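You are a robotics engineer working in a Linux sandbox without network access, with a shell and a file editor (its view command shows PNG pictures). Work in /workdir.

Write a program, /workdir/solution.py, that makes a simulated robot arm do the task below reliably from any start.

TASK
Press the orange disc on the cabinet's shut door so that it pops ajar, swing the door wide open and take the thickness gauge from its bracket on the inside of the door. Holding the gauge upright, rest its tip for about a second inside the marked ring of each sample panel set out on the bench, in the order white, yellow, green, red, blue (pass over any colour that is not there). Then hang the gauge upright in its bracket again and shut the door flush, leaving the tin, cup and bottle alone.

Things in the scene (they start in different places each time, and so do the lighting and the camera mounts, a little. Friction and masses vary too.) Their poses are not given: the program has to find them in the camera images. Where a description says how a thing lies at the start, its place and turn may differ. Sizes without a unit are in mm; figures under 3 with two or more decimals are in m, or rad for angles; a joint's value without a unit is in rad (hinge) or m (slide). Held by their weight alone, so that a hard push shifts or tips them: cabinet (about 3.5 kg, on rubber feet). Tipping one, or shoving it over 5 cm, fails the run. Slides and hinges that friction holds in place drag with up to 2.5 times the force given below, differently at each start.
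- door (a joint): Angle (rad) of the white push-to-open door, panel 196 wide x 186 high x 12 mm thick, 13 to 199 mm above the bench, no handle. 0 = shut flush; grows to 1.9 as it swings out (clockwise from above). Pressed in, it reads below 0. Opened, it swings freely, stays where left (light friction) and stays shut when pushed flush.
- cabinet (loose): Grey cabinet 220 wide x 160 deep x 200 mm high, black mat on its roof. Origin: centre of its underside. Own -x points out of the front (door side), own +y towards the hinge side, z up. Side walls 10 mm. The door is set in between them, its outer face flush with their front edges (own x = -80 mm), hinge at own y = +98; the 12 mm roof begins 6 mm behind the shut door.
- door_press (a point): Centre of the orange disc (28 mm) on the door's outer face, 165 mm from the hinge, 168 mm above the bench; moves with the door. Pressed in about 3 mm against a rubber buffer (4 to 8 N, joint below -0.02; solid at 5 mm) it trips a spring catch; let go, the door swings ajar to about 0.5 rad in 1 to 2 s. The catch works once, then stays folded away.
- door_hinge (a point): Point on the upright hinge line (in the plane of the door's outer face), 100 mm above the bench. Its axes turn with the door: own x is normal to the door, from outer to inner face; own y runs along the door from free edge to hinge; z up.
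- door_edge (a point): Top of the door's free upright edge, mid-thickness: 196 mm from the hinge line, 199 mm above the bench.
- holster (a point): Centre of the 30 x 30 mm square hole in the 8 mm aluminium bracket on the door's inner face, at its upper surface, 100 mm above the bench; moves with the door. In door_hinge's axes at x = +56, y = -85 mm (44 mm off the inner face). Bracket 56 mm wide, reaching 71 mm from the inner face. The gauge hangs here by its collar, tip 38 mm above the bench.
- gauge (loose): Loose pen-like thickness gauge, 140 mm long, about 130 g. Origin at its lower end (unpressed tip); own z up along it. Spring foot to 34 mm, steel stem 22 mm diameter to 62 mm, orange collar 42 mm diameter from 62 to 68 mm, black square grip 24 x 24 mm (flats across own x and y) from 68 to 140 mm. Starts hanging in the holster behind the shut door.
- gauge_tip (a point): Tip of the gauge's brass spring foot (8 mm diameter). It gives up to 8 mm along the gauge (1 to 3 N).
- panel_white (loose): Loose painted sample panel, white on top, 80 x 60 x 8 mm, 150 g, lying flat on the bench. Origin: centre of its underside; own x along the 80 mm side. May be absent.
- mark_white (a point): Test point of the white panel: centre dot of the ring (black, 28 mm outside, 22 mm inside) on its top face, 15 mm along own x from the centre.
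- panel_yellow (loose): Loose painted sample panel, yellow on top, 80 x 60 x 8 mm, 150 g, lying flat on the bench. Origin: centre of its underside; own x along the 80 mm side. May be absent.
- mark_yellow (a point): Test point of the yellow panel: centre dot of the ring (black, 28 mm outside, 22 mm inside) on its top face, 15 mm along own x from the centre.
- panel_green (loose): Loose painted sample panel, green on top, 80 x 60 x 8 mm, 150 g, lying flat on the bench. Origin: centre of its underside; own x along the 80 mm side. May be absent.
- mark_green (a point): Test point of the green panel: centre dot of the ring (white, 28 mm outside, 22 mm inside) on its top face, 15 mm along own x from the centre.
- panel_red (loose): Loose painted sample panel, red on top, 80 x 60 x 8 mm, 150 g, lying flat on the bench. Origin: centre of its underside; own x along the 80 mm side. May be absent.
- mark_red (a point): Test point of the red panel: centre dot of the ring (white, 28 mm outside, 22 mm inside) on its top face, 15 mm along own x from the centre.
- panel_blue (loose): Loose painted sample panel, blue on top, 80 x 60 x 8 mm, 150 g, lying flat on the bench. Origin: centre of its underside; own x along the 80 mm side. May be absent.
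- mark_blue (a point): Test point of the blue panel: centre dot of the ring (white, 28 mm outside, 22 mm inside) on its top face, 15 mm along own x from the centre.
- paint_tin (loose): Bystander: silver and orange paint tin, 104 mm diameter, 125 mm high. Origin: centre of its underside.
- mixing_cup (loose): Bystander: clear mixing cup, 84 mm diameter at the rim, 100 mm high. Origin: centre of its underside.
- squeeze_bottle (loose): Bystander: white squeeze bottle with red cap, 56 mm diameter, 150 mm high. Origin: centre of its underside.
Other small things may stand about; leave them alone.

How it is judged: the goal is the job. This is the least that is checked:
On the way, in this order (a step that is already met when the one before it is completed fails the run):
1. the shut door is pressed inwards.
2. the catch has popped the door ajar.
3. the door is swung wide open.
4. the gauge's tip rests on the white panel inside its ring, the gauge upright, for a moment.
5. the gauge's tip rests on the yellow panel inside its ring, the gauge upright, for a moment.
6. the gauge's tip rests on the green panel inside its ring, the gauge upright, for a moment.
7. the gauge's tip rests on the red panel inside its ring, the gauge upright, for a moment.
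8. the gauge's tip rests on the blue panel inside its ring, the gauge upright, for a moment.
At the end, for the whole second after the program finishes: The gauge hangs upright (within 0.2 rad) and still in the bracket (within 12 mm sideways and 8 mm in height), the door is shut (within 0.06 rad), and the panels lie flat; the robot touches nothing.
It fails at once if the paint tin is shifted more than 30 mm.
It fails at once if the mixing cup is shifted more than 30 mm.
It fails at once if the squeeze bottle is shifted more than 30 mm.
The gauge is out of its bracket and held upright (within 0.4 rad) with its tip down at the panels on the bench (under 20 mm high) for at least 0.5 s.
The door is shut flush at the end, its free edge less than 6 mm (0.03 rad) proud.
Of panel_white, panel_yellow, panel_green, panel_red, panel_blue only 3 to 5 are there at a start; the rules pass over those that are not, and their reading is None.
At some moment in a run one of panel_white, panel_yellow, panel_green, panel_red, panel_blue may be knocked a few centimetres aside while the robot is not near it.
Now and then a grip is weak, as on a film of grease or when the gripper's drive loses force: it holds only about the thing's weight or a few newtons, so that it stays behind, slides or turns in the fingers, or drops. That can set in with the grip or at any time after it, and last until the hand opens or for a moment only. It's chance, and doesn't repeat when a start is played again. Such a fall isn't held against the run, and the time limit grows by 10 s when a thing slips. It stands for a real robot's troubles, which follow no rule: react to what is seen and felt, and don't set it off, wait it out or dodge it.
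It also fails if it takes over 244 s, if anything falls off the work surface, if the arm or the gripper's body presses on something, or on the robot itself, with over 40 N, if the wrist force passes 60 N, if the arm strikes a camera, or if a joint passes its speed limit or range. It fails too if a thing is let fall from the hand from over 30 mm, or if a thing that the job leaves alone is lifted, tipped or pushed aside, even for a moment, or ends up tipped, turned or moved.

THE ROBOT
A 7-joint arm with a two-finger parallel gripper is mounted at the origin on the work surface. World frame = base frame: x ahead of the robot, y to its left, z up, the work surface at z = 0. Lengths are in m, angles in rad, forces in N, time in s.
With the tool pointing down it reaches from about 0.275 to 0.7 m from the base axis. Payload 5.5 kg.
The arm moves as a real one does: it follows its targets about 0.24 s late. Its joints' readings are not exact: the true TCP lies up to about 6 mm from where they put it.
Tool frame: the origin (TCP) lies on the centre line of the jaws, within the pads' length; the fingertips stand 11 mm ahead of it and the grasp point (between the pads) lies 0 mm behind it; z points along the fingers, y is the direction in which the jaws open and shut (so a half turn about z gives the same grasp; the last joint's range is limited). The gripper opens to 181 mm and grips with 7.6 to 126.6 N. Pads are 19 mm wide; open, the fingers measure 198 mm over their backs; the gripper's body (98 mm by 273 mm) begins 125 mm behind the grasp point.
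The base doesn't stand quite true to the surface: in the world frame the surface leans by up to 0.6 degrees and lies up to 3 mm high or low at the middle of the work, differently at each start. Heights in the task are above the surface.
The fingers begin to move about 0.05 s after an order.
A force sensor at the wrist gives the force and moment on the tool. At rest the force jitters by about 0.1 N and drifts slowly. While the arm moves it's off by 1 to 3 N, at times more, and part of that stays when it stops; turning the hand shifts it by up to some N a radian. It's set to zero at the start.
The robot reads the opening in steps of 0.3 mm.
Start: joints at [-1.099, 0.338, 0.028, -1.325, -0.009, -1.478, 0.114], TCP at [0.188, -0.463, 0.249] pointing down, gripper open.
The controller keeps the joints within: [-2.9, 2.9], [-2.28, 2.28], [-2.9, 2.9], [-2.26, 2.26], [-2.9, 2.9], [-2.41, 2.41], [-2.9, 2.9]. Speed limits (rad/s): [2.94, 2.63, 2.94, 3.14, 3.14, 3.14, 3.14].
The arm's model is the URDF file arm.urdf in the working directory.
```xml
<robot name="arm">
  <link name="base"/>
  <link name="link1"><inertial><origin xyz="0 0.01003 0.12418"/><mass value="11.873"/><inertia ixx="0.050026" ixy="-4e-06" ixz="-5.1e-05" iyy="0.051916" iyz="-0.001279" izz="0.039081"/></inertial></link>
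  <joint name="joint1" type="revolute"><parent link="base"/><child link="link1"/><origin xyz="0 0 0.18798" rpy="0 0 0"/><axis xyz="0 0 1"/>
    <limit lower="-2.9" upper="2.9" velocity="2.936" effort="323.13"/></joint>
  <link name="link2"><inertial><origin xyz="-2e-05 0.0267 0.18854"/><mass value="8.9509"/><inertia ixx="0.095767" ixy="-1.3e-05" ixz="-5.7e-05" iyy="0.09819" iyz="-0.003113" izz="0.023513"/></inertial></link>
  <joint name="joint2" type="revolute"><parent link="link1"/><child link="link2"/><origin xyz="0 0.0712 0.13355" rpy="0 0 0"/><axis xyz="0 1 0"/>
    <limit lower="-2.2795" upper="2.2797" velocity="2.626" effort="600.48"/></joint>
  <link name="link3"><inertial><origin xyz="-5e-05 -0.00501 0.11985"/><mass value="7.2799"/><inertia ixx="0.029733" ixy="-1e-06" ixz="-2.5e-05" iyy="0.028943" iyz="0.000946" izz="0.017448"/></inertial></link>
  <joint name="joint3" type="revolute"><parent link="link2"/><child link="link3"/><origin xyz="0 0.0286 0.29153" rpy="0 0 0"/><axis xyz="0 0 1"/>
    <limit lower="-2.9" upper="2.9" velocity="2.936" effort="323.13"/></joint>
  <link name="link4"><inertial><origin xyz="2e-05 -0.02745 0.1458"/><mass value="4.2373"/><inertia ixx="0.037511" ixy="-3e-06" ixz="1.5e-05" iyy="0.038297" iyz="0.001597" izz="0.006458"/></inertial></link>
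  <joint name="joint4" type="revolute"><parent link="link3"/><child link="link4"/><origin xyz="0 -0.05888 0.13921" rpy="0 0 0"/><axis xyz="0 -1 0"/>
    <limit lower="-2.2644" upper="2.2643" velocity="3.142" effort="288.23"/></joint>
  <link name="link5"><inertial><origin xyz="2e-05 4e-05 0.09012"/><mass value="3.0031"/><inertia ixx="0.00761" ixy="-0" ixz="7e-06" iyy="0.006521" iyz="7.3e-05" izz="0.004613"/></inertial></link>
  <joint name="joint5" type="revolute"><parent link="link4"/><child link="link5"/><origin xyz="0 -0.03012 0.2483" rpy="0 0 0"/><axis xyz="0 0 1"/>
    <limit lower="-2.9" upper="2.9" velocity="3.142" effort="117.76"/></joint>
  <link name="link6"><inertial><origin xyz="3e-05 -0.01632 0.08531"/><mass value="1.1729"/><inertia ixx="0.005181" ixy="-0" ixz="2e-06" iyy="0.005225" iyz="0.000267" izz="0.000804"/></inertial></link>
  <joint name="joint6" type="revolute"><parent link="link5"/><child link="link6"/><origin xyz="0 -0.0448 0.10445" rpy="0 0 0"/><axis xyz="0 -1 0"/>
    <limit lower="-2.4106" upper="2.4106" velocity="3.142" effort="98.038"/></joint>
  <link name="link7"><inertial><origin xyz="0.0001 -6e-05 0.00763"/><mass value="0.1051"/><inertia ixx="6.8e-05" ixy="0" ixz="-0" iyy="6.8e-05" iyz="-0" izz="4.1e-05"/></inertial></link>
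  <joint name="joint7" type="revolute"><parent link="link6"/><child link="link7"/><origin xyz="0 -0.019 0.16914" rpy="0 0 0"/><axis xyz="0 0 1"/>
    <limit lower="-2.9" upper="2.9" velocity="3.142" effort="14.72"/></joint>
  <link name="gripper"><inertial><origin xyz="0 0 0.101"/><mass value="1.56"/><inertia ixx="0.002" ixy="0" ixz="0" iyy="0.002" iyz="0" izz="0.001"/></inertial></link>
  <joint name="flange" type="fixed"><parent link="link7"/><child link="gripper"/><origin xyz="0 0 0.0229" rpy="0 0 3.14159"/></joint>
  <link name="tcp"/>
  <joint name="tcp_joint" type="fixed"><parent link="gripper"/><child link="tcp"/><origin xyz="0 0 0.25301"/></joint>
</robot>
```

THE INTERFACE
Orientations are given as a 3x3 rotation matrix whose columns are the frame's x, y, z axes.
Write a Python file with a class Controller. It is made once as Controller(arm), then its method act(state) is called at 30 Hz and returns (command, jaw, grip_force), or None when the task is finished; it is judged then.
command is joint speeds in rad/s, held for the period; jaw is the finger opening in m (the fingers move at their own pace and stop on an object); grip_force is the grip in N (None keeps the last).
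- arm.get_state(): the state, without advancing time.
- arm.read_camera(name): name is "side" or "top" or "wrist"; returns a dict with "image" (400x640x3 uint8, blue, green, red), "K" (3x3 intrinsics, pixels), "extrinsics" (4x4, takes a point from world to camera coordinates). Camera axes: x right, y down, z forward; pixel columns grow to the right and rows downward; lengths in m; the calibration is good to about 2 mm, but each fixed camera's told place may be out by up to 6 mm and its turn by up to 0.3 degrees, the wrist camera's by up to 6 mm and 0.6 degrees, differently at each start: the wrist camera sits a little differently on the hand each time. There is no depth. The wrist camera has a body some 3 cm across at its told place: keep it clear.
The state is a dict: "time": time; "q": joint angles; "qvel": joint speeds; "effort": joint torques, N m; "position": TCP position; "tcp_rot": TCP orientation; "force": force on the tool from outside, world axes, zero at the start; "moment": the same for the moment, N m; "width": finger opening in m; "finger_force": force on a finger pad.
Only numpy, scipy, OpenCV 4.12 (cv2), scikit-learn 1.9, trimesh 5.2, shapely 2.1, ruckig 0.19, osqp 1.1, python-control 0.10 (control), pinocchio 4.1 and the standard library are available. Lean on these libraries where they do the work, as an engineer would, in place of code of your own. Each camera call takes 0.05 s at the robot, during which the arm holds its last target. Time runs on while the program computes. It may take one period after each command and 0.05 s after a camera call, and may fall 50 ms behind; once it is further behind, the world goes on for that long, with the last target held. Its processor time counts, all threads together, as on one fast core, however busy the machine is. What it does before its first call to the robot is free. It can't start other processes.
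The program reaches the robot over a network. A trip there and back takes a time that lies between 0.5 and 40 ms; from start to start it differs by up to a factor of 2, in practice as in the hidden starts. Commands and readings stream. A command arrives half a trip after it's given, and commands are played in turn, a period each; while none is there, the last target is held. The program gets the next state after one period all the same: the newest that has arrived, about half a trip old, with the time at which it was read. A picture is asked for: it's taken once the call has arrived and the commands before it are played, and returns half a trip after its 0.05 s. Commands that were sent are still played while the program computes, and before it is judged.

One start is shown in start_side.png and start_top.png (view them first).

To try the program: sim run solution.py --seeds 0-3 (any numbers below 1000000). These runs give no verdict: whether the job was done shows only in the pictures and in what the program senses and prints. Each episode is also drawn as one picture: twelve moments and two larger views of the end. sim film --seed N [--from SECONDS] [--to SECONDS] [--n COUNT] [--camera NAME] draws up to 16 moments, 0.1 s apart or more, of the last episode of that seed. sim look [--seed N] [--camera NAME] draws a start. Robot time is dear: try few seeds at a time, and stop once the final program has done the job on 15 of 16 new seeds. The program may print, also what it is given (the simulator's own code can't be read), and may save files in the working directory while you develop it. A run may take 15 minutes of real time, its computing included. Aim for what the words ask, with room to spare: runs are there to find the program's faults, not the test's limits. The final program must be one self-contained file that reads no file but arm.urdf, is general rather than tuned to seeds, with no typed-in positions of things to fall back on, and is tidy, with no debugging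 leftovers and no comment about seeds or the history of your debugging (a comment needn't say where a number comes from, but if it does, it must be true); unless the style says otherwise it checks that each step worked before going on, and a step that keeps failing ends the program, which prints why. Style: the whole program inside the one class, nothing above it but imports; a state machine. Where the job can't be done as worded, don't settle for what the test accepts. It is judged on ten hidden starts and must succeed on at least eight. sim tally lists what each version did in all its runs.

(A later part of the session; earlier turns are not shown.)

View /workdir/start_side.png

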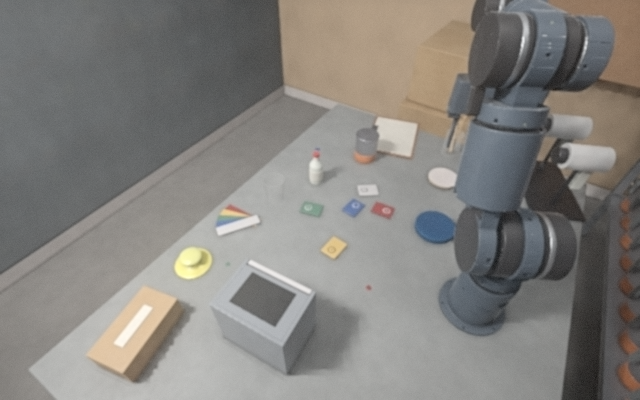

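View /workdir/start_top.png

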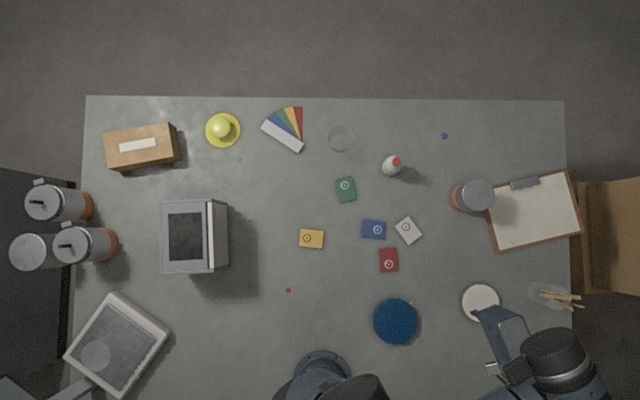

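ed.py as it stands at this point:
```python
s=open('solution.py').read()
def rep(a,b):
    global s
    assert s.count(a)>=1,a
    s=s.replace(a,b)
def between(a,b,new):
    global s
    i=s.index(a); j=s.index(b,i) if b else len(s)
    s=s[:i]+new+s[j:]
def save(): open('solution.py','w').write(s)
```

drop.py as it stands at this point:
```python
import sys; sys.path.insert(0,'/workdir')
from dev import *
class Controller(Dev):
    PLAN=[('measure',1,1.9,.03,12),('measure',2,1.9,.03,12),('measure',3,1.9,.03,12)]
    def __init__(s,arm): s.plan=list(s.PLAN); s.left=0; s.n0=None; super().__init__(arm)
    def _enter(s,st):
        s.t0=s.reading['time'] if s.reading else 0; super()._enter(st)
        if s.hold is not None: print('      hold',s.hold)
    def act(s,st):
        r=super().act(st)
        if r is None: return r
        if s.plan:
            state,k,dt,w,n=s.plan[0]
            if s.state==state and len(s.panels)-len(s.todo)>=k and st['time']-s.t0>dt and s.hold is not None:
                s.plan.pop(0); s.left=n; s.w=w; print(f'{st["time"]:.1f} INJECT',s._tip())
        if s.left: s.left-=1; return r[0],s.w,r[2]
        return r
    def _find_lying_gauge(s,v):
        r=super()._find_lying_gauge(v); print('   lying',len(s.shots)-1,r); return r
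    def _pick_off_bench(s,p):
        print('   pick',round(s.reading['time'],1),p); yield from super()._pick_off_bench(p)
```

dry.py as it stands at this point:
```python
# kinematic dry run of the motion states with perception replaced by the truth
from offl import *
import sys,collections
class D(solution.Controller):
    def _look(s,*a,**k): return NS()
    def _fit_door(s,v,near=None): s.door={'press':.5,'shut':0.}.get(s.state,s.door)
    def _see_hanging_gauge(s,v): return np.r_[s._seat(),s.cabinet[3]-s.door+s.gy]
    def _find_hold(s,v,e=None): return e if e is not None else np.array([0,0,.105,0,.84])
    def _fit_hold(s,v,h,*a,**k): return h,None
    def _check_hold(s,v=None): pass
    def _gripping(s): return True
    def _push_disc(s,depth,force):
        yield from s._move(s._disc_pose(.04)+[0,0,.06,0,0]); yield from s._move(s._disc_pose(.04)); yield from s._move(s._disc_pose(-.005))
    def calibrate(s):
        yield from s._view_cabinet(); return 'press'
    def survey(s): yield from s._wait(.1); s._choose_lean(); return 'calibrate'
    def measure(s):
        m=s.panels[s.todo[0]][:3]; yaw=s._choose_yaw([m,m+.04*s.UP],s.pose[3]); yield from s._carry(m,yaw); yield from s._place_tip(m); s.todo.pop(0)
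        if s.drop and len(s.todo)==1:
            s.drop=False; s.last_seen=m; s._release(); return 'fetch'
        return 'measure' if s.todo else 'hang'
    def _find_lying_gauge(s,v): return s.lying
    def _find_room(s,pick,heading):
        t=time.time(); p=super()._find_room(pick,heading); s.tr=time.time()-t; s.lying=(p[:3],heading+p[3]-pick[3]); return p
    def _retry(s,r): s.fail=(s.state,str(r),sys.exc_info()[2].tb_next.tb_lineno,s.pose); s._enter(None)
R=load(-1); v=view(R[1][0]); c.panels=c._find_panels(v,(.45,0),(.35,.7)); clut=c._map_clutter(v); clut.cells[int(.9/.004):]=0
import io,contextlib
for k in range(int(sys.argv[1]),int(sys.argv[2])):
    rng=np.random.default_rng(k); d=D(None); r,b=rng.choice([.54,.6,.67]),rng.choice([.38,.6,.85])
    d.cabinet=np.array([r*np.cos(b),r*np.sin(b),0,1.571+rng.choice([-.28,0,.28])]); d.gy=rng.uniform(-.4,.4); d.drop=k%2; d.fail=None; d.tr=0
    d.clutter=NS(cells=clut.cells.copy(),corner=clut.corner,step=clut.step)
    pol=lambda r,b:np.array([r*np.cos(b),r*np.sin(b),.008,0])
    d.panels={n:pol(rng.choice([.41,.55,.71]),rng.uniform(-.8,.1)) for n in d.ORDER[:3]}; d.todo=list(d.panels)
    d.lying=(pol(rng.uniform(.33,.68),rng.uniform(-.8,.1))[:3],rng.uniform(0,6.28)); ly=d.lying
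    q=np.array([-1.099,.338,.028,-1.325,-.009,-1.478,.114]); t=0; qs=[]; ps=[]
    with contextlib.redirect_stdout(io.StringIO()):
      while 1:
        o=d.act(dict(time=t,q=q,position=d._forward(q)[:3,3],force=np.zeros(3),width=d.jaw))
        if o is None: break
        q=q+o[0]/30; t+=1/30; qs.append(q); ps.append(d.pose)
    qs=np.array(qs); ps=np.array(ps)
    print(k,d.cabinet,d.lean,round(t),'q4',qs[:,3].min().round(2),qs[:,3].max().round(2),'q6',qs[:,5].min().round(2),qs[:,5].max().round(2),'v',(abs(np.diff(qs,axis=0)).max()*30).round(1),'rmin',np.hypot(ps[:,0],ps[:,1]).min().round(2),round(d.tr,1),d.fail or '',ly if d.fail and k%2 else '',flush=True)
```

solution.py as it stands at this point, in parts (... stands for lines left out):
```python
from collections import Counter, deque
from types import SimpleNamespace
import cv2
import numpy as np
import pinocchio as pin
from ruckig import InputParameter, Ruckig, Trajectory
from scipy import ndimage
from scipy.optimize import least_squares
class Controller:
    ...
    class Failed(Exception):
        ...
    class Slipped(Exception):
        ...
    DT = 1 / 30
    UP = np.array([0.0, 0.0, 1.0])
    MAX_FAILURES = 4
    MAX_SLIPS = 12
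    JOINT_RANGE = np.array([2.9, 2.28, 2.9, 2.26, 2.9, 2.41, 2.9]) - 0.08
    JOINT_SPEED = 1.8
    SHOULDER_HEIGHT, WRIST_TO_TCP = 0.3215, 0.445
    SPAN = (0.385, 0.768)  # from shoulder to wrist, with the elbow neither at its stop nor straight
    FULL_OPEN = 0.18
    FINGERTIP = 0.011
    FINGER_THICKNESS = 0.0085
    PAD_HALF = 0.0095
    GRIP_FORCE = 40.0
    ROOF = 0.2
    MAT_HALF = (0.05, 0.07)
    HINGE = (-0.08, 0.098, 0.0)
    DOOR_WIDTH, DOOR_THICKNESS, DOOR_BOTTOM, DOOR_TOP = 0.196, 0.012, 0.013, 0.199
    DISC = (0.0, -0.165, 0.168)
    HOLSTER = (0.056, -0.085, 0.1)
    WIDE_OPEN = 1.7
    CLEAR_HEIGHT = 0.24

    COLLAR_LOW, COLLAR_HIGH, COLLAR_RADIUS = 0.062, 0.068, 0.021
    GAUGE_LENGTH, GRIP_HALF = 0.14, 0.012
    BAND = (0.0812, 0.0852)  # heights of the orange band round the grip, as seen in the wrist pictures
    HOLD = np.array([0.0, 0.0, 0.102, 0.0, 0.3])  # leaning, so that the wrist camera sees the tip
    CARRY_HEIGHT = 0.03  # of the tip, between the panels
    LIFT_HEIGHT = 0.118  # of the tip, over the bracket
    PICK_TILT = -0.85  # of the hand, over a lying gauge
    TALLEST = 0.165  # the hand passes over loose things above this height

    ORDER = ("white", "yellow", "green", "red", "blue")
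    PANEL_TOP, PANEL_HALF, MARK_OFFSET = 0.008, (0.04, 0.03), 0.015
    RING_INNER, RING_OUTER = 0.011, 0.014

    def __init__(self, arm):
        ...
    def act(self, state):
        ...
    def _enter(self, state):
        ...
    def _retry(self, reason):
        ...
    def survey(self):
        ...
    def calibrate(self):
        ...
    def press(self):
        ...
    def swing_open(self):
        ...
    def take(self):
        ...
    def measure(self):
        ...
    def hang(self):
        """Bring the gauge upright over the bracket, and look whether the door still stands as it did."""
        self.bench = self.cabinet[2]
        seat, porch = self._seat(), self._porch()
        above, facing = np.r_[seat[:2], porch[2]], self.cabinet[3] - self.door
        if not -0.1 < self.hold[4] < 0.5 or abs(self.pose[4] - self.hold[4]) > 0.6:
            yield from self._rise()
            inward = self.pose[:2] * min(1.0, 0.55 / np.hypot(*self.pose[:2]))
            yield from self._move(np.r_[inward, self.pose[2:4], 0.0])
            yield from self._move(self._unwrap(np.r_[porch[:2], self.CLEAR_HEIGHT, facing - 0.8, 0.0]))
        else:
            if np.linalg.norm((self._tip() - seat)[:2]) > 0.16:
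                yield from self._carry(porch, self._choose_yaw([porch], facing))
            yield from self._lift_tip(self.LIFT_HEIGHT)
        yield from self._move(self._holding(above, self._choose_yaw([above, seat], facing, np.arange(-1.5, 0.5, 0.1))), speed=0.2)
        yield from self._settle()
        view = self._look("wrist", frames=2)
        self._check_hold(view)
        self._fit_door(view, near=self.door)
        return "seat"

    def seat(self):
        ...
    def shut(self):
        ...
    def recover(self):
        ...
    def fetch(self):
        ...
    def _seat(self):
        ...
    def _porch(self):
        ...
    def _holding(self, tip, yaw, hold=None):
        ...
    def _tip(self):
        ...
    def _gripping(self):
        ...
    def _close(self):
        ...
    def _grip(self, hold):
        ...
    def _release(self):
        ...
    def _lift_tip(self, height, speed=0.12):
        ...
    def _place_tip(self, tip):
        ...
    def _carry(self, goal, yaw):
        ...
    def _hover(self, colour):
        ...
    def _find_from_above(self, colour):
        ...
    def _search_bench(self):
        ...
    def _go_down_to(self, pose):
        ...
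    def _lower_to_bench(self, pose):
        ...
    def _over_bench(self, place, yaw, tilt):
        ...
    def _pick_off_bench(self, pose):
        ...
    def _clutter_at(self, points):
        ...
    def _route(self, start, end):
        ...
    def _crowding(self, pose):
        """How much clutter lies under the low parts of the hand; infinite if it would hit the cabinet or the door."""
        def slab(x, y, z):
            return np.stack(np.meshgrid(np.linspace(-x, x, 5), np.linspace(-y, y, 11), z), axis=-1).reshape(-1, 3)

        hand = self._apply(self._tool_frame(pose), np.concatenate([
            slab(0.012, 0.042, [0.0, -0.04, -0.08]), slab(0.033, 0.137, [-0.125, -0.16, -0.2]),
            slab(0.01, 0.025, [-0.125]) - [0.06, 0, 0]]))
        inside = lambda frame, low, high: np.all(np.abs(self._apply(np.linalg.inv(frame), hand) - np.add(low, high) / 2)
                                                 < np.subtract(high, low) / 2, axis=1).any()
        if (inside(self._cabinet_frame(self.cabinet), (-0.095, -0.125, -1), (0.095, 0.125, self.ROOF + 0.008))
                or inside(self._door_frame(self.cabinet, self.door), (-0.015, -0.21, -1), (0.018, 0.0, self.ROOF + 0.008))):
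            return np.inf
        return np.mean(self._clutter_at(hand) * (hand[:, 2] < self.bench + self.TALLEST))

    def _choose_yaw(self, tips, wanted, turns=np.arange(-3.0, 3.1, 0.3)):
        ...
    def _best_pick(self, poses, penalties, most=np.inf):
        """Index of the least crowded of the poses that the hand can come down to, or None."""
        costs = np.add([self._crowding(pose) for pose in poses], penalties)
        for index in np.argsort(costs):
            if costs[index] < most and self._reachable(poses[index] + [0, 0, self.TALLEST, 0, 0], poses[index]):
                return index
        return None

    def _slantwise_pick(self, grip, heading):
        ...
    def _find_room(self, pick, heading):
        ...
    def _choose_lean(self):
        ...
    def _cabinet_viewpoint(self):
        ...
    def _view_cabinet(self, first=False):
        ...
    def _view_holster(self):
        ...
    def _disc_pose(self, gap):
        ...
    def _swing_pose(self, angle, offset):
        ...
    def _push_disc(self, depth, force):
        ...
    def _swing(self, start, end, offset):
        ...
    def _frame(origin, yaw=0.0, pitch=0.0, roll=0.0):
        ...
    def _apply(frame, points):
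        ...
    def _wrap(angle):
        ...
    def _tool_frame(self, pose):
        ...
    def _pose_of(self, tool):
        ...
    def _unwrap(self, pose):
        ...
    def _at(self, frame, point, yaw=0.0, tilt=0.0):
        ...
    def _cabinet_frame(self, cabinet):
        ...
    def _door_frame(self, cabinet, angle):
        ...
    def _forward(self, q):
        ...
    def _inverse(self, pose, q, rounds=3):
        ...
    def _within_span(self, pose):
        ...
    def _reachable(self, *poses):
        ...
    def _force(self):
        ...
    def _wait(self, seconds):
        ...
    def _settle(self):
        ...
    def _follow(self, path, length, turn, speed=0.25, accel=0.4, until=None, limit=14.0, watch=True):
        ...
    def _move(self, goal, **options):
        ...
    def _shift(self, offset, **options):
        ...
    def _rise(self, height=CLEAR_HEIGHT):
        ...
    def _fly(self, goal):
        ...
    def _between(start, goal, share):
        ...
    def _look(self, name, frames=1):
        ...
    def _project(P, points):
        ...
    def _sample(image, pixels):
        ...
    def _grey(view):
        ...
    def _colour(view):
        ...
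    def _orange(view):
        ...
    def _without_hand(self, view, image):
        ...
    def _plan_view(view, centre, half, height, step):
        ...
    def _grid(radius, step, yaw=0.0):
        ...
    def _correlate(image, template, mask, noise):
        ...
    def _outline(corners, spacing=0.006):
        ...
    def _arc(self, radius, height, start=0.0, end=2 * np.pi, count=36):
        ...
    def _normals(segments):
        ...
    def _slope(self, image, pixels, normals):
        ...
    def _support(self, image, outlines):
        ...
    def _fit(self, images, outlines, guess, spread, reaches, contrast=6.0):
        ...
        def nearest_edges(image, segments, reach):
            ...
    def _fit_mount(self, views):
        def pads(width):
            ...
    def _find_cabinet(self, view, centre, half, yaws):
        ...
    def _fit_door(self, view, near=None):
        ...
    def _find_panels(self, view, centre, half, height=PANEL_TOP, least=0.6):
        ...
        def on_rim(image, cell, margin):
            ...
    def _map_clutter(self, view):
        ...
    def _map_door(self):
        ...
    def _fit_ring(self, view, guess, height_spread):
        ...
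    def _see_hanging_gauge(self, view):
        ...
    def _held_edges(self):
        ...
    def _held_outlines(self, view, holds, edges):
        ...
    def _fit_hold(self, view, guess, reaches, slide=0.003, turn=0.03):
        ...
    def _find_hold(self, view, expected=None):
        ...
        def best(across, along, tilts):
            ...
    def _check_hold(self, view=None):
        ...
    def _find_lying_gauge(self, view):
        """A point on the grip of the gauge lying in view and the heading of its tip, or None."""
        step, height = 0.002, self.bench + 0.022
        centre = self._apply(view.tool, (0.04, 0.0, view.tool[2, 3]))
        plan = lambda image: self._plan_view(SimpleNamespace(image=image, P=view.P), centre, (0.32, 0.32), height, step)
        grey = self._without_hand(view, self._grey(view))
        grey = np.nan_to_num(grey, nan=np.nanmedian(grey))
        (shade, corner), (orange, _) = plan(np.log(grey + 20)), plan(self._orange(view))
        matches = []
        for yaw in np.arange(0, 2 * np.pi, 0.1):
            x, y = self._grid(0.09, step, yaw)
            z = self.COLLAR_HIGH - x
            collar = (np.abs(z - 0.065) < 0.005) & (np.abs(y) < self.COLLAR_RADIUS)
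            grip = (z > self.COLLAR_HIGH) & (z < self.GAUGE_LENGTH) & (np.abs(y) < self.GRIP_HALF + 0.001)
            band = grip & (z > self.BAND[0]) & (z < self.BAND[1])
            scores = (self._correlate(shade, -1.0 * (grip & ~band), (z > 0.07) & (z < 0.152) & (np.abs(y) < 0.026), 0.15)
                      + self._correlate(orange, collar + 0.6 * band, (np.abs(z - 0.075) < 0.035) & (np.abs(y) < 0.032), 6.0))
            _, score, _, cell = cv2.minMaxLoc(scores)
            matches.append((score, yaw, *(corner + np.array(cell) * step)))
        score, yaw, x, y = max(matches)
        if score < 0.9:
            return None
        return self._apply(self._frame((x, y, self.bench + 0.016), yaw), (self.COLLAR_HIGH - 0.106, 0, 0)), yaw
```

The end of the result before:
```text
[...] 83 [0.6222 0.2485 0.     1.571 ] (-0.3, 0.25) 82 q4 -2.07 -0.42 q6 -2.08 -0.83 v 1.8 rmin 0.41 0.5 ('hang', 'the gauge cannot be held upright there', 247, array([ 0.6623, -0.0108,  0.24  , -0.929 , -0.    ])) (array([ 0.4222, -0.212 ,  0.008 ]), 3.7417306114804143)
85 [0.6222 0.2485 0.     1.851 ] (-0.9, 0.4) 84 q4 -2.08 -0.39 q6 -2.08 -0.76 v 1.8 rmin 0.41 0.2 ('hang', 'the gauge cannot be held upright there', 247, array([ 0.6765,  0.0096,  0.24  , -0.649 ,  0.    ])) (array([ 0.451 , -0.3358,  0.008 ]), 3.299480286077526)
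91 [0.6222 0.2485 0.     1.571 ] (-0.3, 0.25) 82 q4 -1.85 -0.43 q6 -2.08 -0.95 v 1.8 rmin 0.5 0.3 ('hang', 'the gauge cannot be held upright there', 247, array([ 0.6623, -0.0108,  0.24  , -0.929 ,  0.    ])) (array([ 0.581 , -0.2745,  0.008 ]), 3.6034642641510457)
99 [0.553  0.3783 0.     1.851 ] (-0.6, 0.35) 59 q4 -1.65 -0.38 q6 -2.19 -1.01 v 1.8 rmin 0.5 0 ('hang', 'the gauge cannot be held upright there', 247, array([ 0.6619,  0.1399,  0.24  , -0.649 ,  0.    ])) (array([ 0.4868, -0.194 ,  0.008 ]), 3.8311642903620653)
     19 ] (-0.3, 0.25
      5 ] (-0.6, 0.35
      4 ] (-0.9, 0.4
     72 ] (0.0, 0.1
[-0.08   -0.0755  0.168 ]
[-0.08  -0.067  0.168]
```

```bash
cd /workdir; python - <<'E'
from ed import *
rep("PICK_TILT = -0.85","PICK_TILT = -0.92")
rep("self.COLLAR_HIGH - 0.106","self.COLLAR_HIGH - 0.11")
rep("np.arange(-1.5, 0.5, 0.1)","np.arange(-1.9, 0.5, 0.1)")
rep("slab(0.012, 0.042, [0.0, -0.04, -0.08])","slab(0.012, 0.045 if self.hold is None else 0.028, [0.0, -0.04, -0.08])")
rep('''            if costs[index] < most and self._reachable(poses[index] + [0, 0, self.TALLEST, 0, 0], poses[index]):
''','''            pose = poses[index]
            high = self._within_span(np.r_[pose[:2], self.CLEAR_HEIGHT, pose[3:]])
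            if costs[index] < most and self._reachable(high, pose + [0, 0, self.TALLEST, 0, 0], pose):
''')
save()
E
python - <<'E'
s=open('/workdir/dry.py').read()
s=s.replace("[0,0,.105,0,.84]","[0,0,.109,0,.77]")
s=s.replace("    d.panels={n:pol(rng.choice([.41,.55,.71]),rng.uniform(-.8,.1)) for n in d.ORDER[:3]};","""    hinge=d._door_frame(d.cabinet,0)[:2,3]
    def far(f):
        while 1:
            p=f()
            if np.linalg.norm(p[:2]-hinge)>.25: return p
    d.panels={n:far(lambda:pol(rng.choice([.41,.55,.71]),rng.uniform(-.8,.1))) for n in d.ORDER[:3]};""")
open('/workdir/dry.py','w').write(s)
E
for i in 0 1 2 3; do OMP_NUM_THREADS=1 python dry.py $((i*25)) $((i*25+25)) > dry$i.txt 2>&1 & done; wait; cat dry?.txt | grep "('\|Error"; sim run drop.py --seeds 7
```

```text
5 [0.4422 0.5034 0.     1.291 ] (0.0, 0.1) 57 q4 -1.76 -0.45 q6 -2.37 -0.93 v 1.5 rmin 0.35 0.4 ('fetch', 'the arm is at the end of its reach', 345, array([ 0.3025, -0.2697,  0.24  , -0.5469,  0.8   ])) (array([ 0.2516, -0.2373,  0.008 ]), 6.274826002608648)
37 [0.3564 0.4057 0.     1.571 ] (0.0, 0.1) 53 q4 -2.0 -0.54 q6 -2.36 -1.07 v 1.7 rmin 0.3 0.7 ('fetch', 'the arm is at the end of its reach', 345, array([ 0.3383, -0.2538,  0.24  , -0.225 ,  0.8   ])) (array([ 0.2839, -0.209 ,  0.008 ]), 0.6802571536888488)
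65 [0.5015 0.2003 0.     1.571 ] (0.0, 0.1) 54 q4 -1.75 -0.44 q6 -2.37 -1.18 v 1.2 rmin 0.35 4.5 ('fetch', 'the arm is at the end of its reach', 345, array([ 0.3124, -0.2463,  0.24  , -0.7259,  0.8   ])) (array([ 0.2705, -0.2143,  0.008 ]), 0.06689436397412116)
seed 7: stopped at 65.70 s: the arm or the gripper's body pressed on something with over 40 N (gripper body/arm wrist3 on squeeze_bottle_c3) (65.7 s, 1.51 s of it while the program computed)
  peaks (forces smoothed over 0.04 s; joint_speed as a share of its limit): {'wrist_N': 40.77, 'joint_speed': 0.48}
  printed:
    0.1 -> calibrate  cab [0.48  0.412 0.    1.52 ] door 0.000
    9.4 -> press  cab [0.4843 0.4081 0.003  1.5356] door 0.000
    20.7 -> swing_open  cab [0.4843 0.4082 0.0028 1.5346] door 0.506
    33.3 -> take  cab [0.483  0.4083 0.0006 1.5349] door 1.685
    42.1 -> measure  cab [0.483  0.4083 0.0006 1.5349] door 1.685
          hold [0.0014 0.0002 0.1015 0.     0.3061]
    51.2 -> measure  cab [0.483  0.4083 0.0006 1.5349] door 1.685
          hold [0.0014 0.0002 0.1015 0.     0.3061]
    53.1 INJECT [ 0.5986 -0.25    0.0304]
    53.3 -> recover  cab [0.483  0.4083 0.0006 1.5349] door 1.685
          hold [0.0014 0.0002 0.1015 0.     0.3061]
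    53.3 s: the gauge slipped
    55.0 -> fetch  cab [0.483  0.4083 0.0006 1.5349] door 1.685
       lying 29 (array([ 0.7291, -0.1313,  0.0124]), np.float64(4.2))
       pick 59.0 [ 0.7291 -0.1313  0.0152 -2.0832  0.4   ]
seed 7 drawn, picture: /workdir/pics/film_9_7.png
1 run
```

View /workdir/pics/film_9_7.png

```bash
cd /workdir; sim film --seed 7 --from 53 --to 55.5 --n 12 --camera wrist
```

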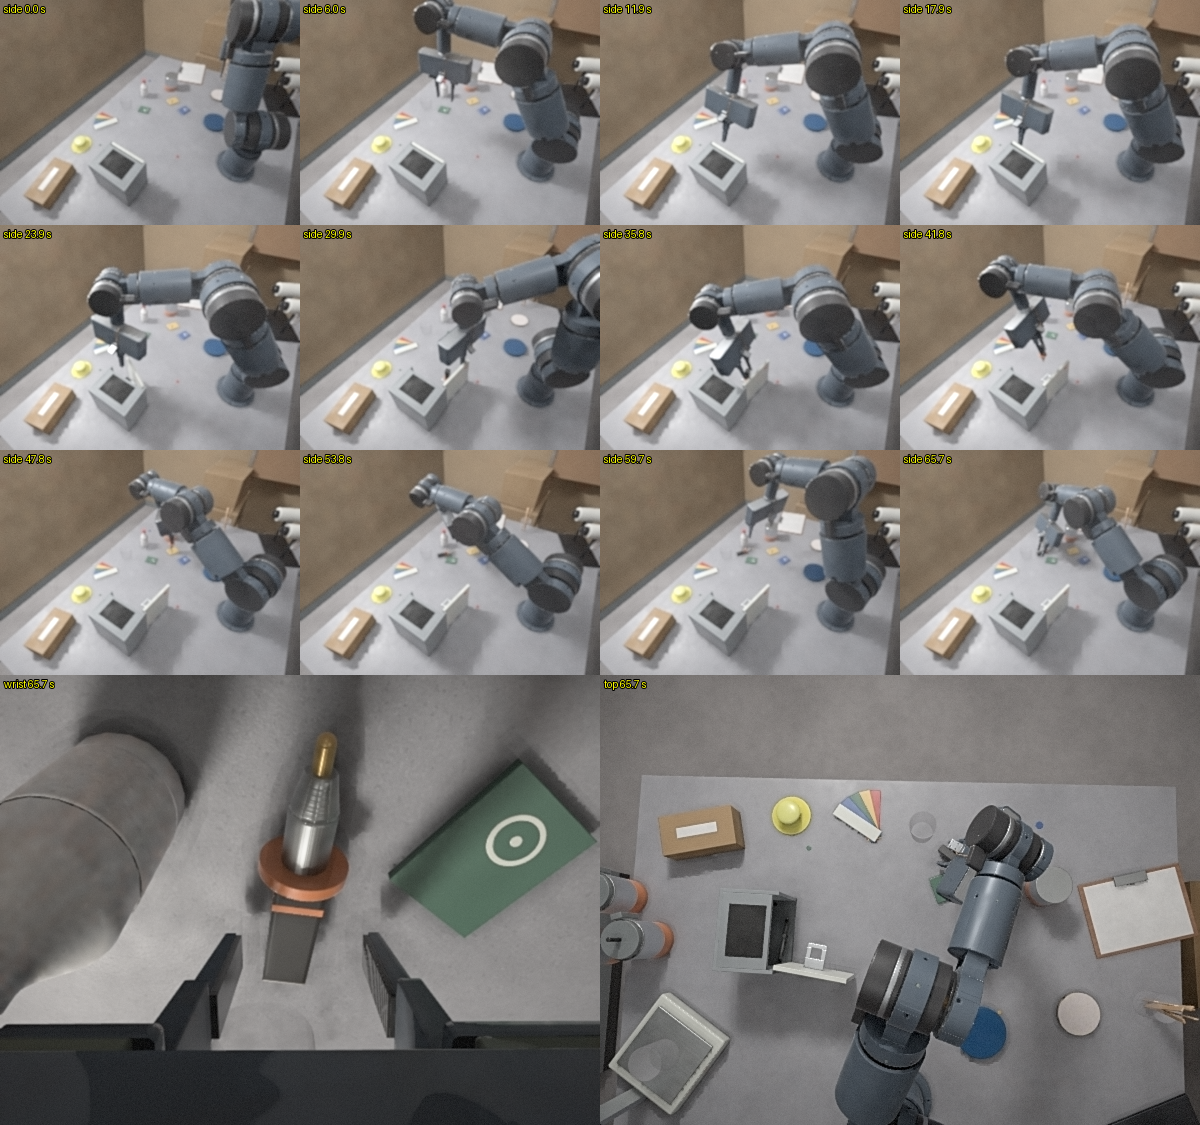

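```text
picture: /workdir/pics/part_1_7.png
```

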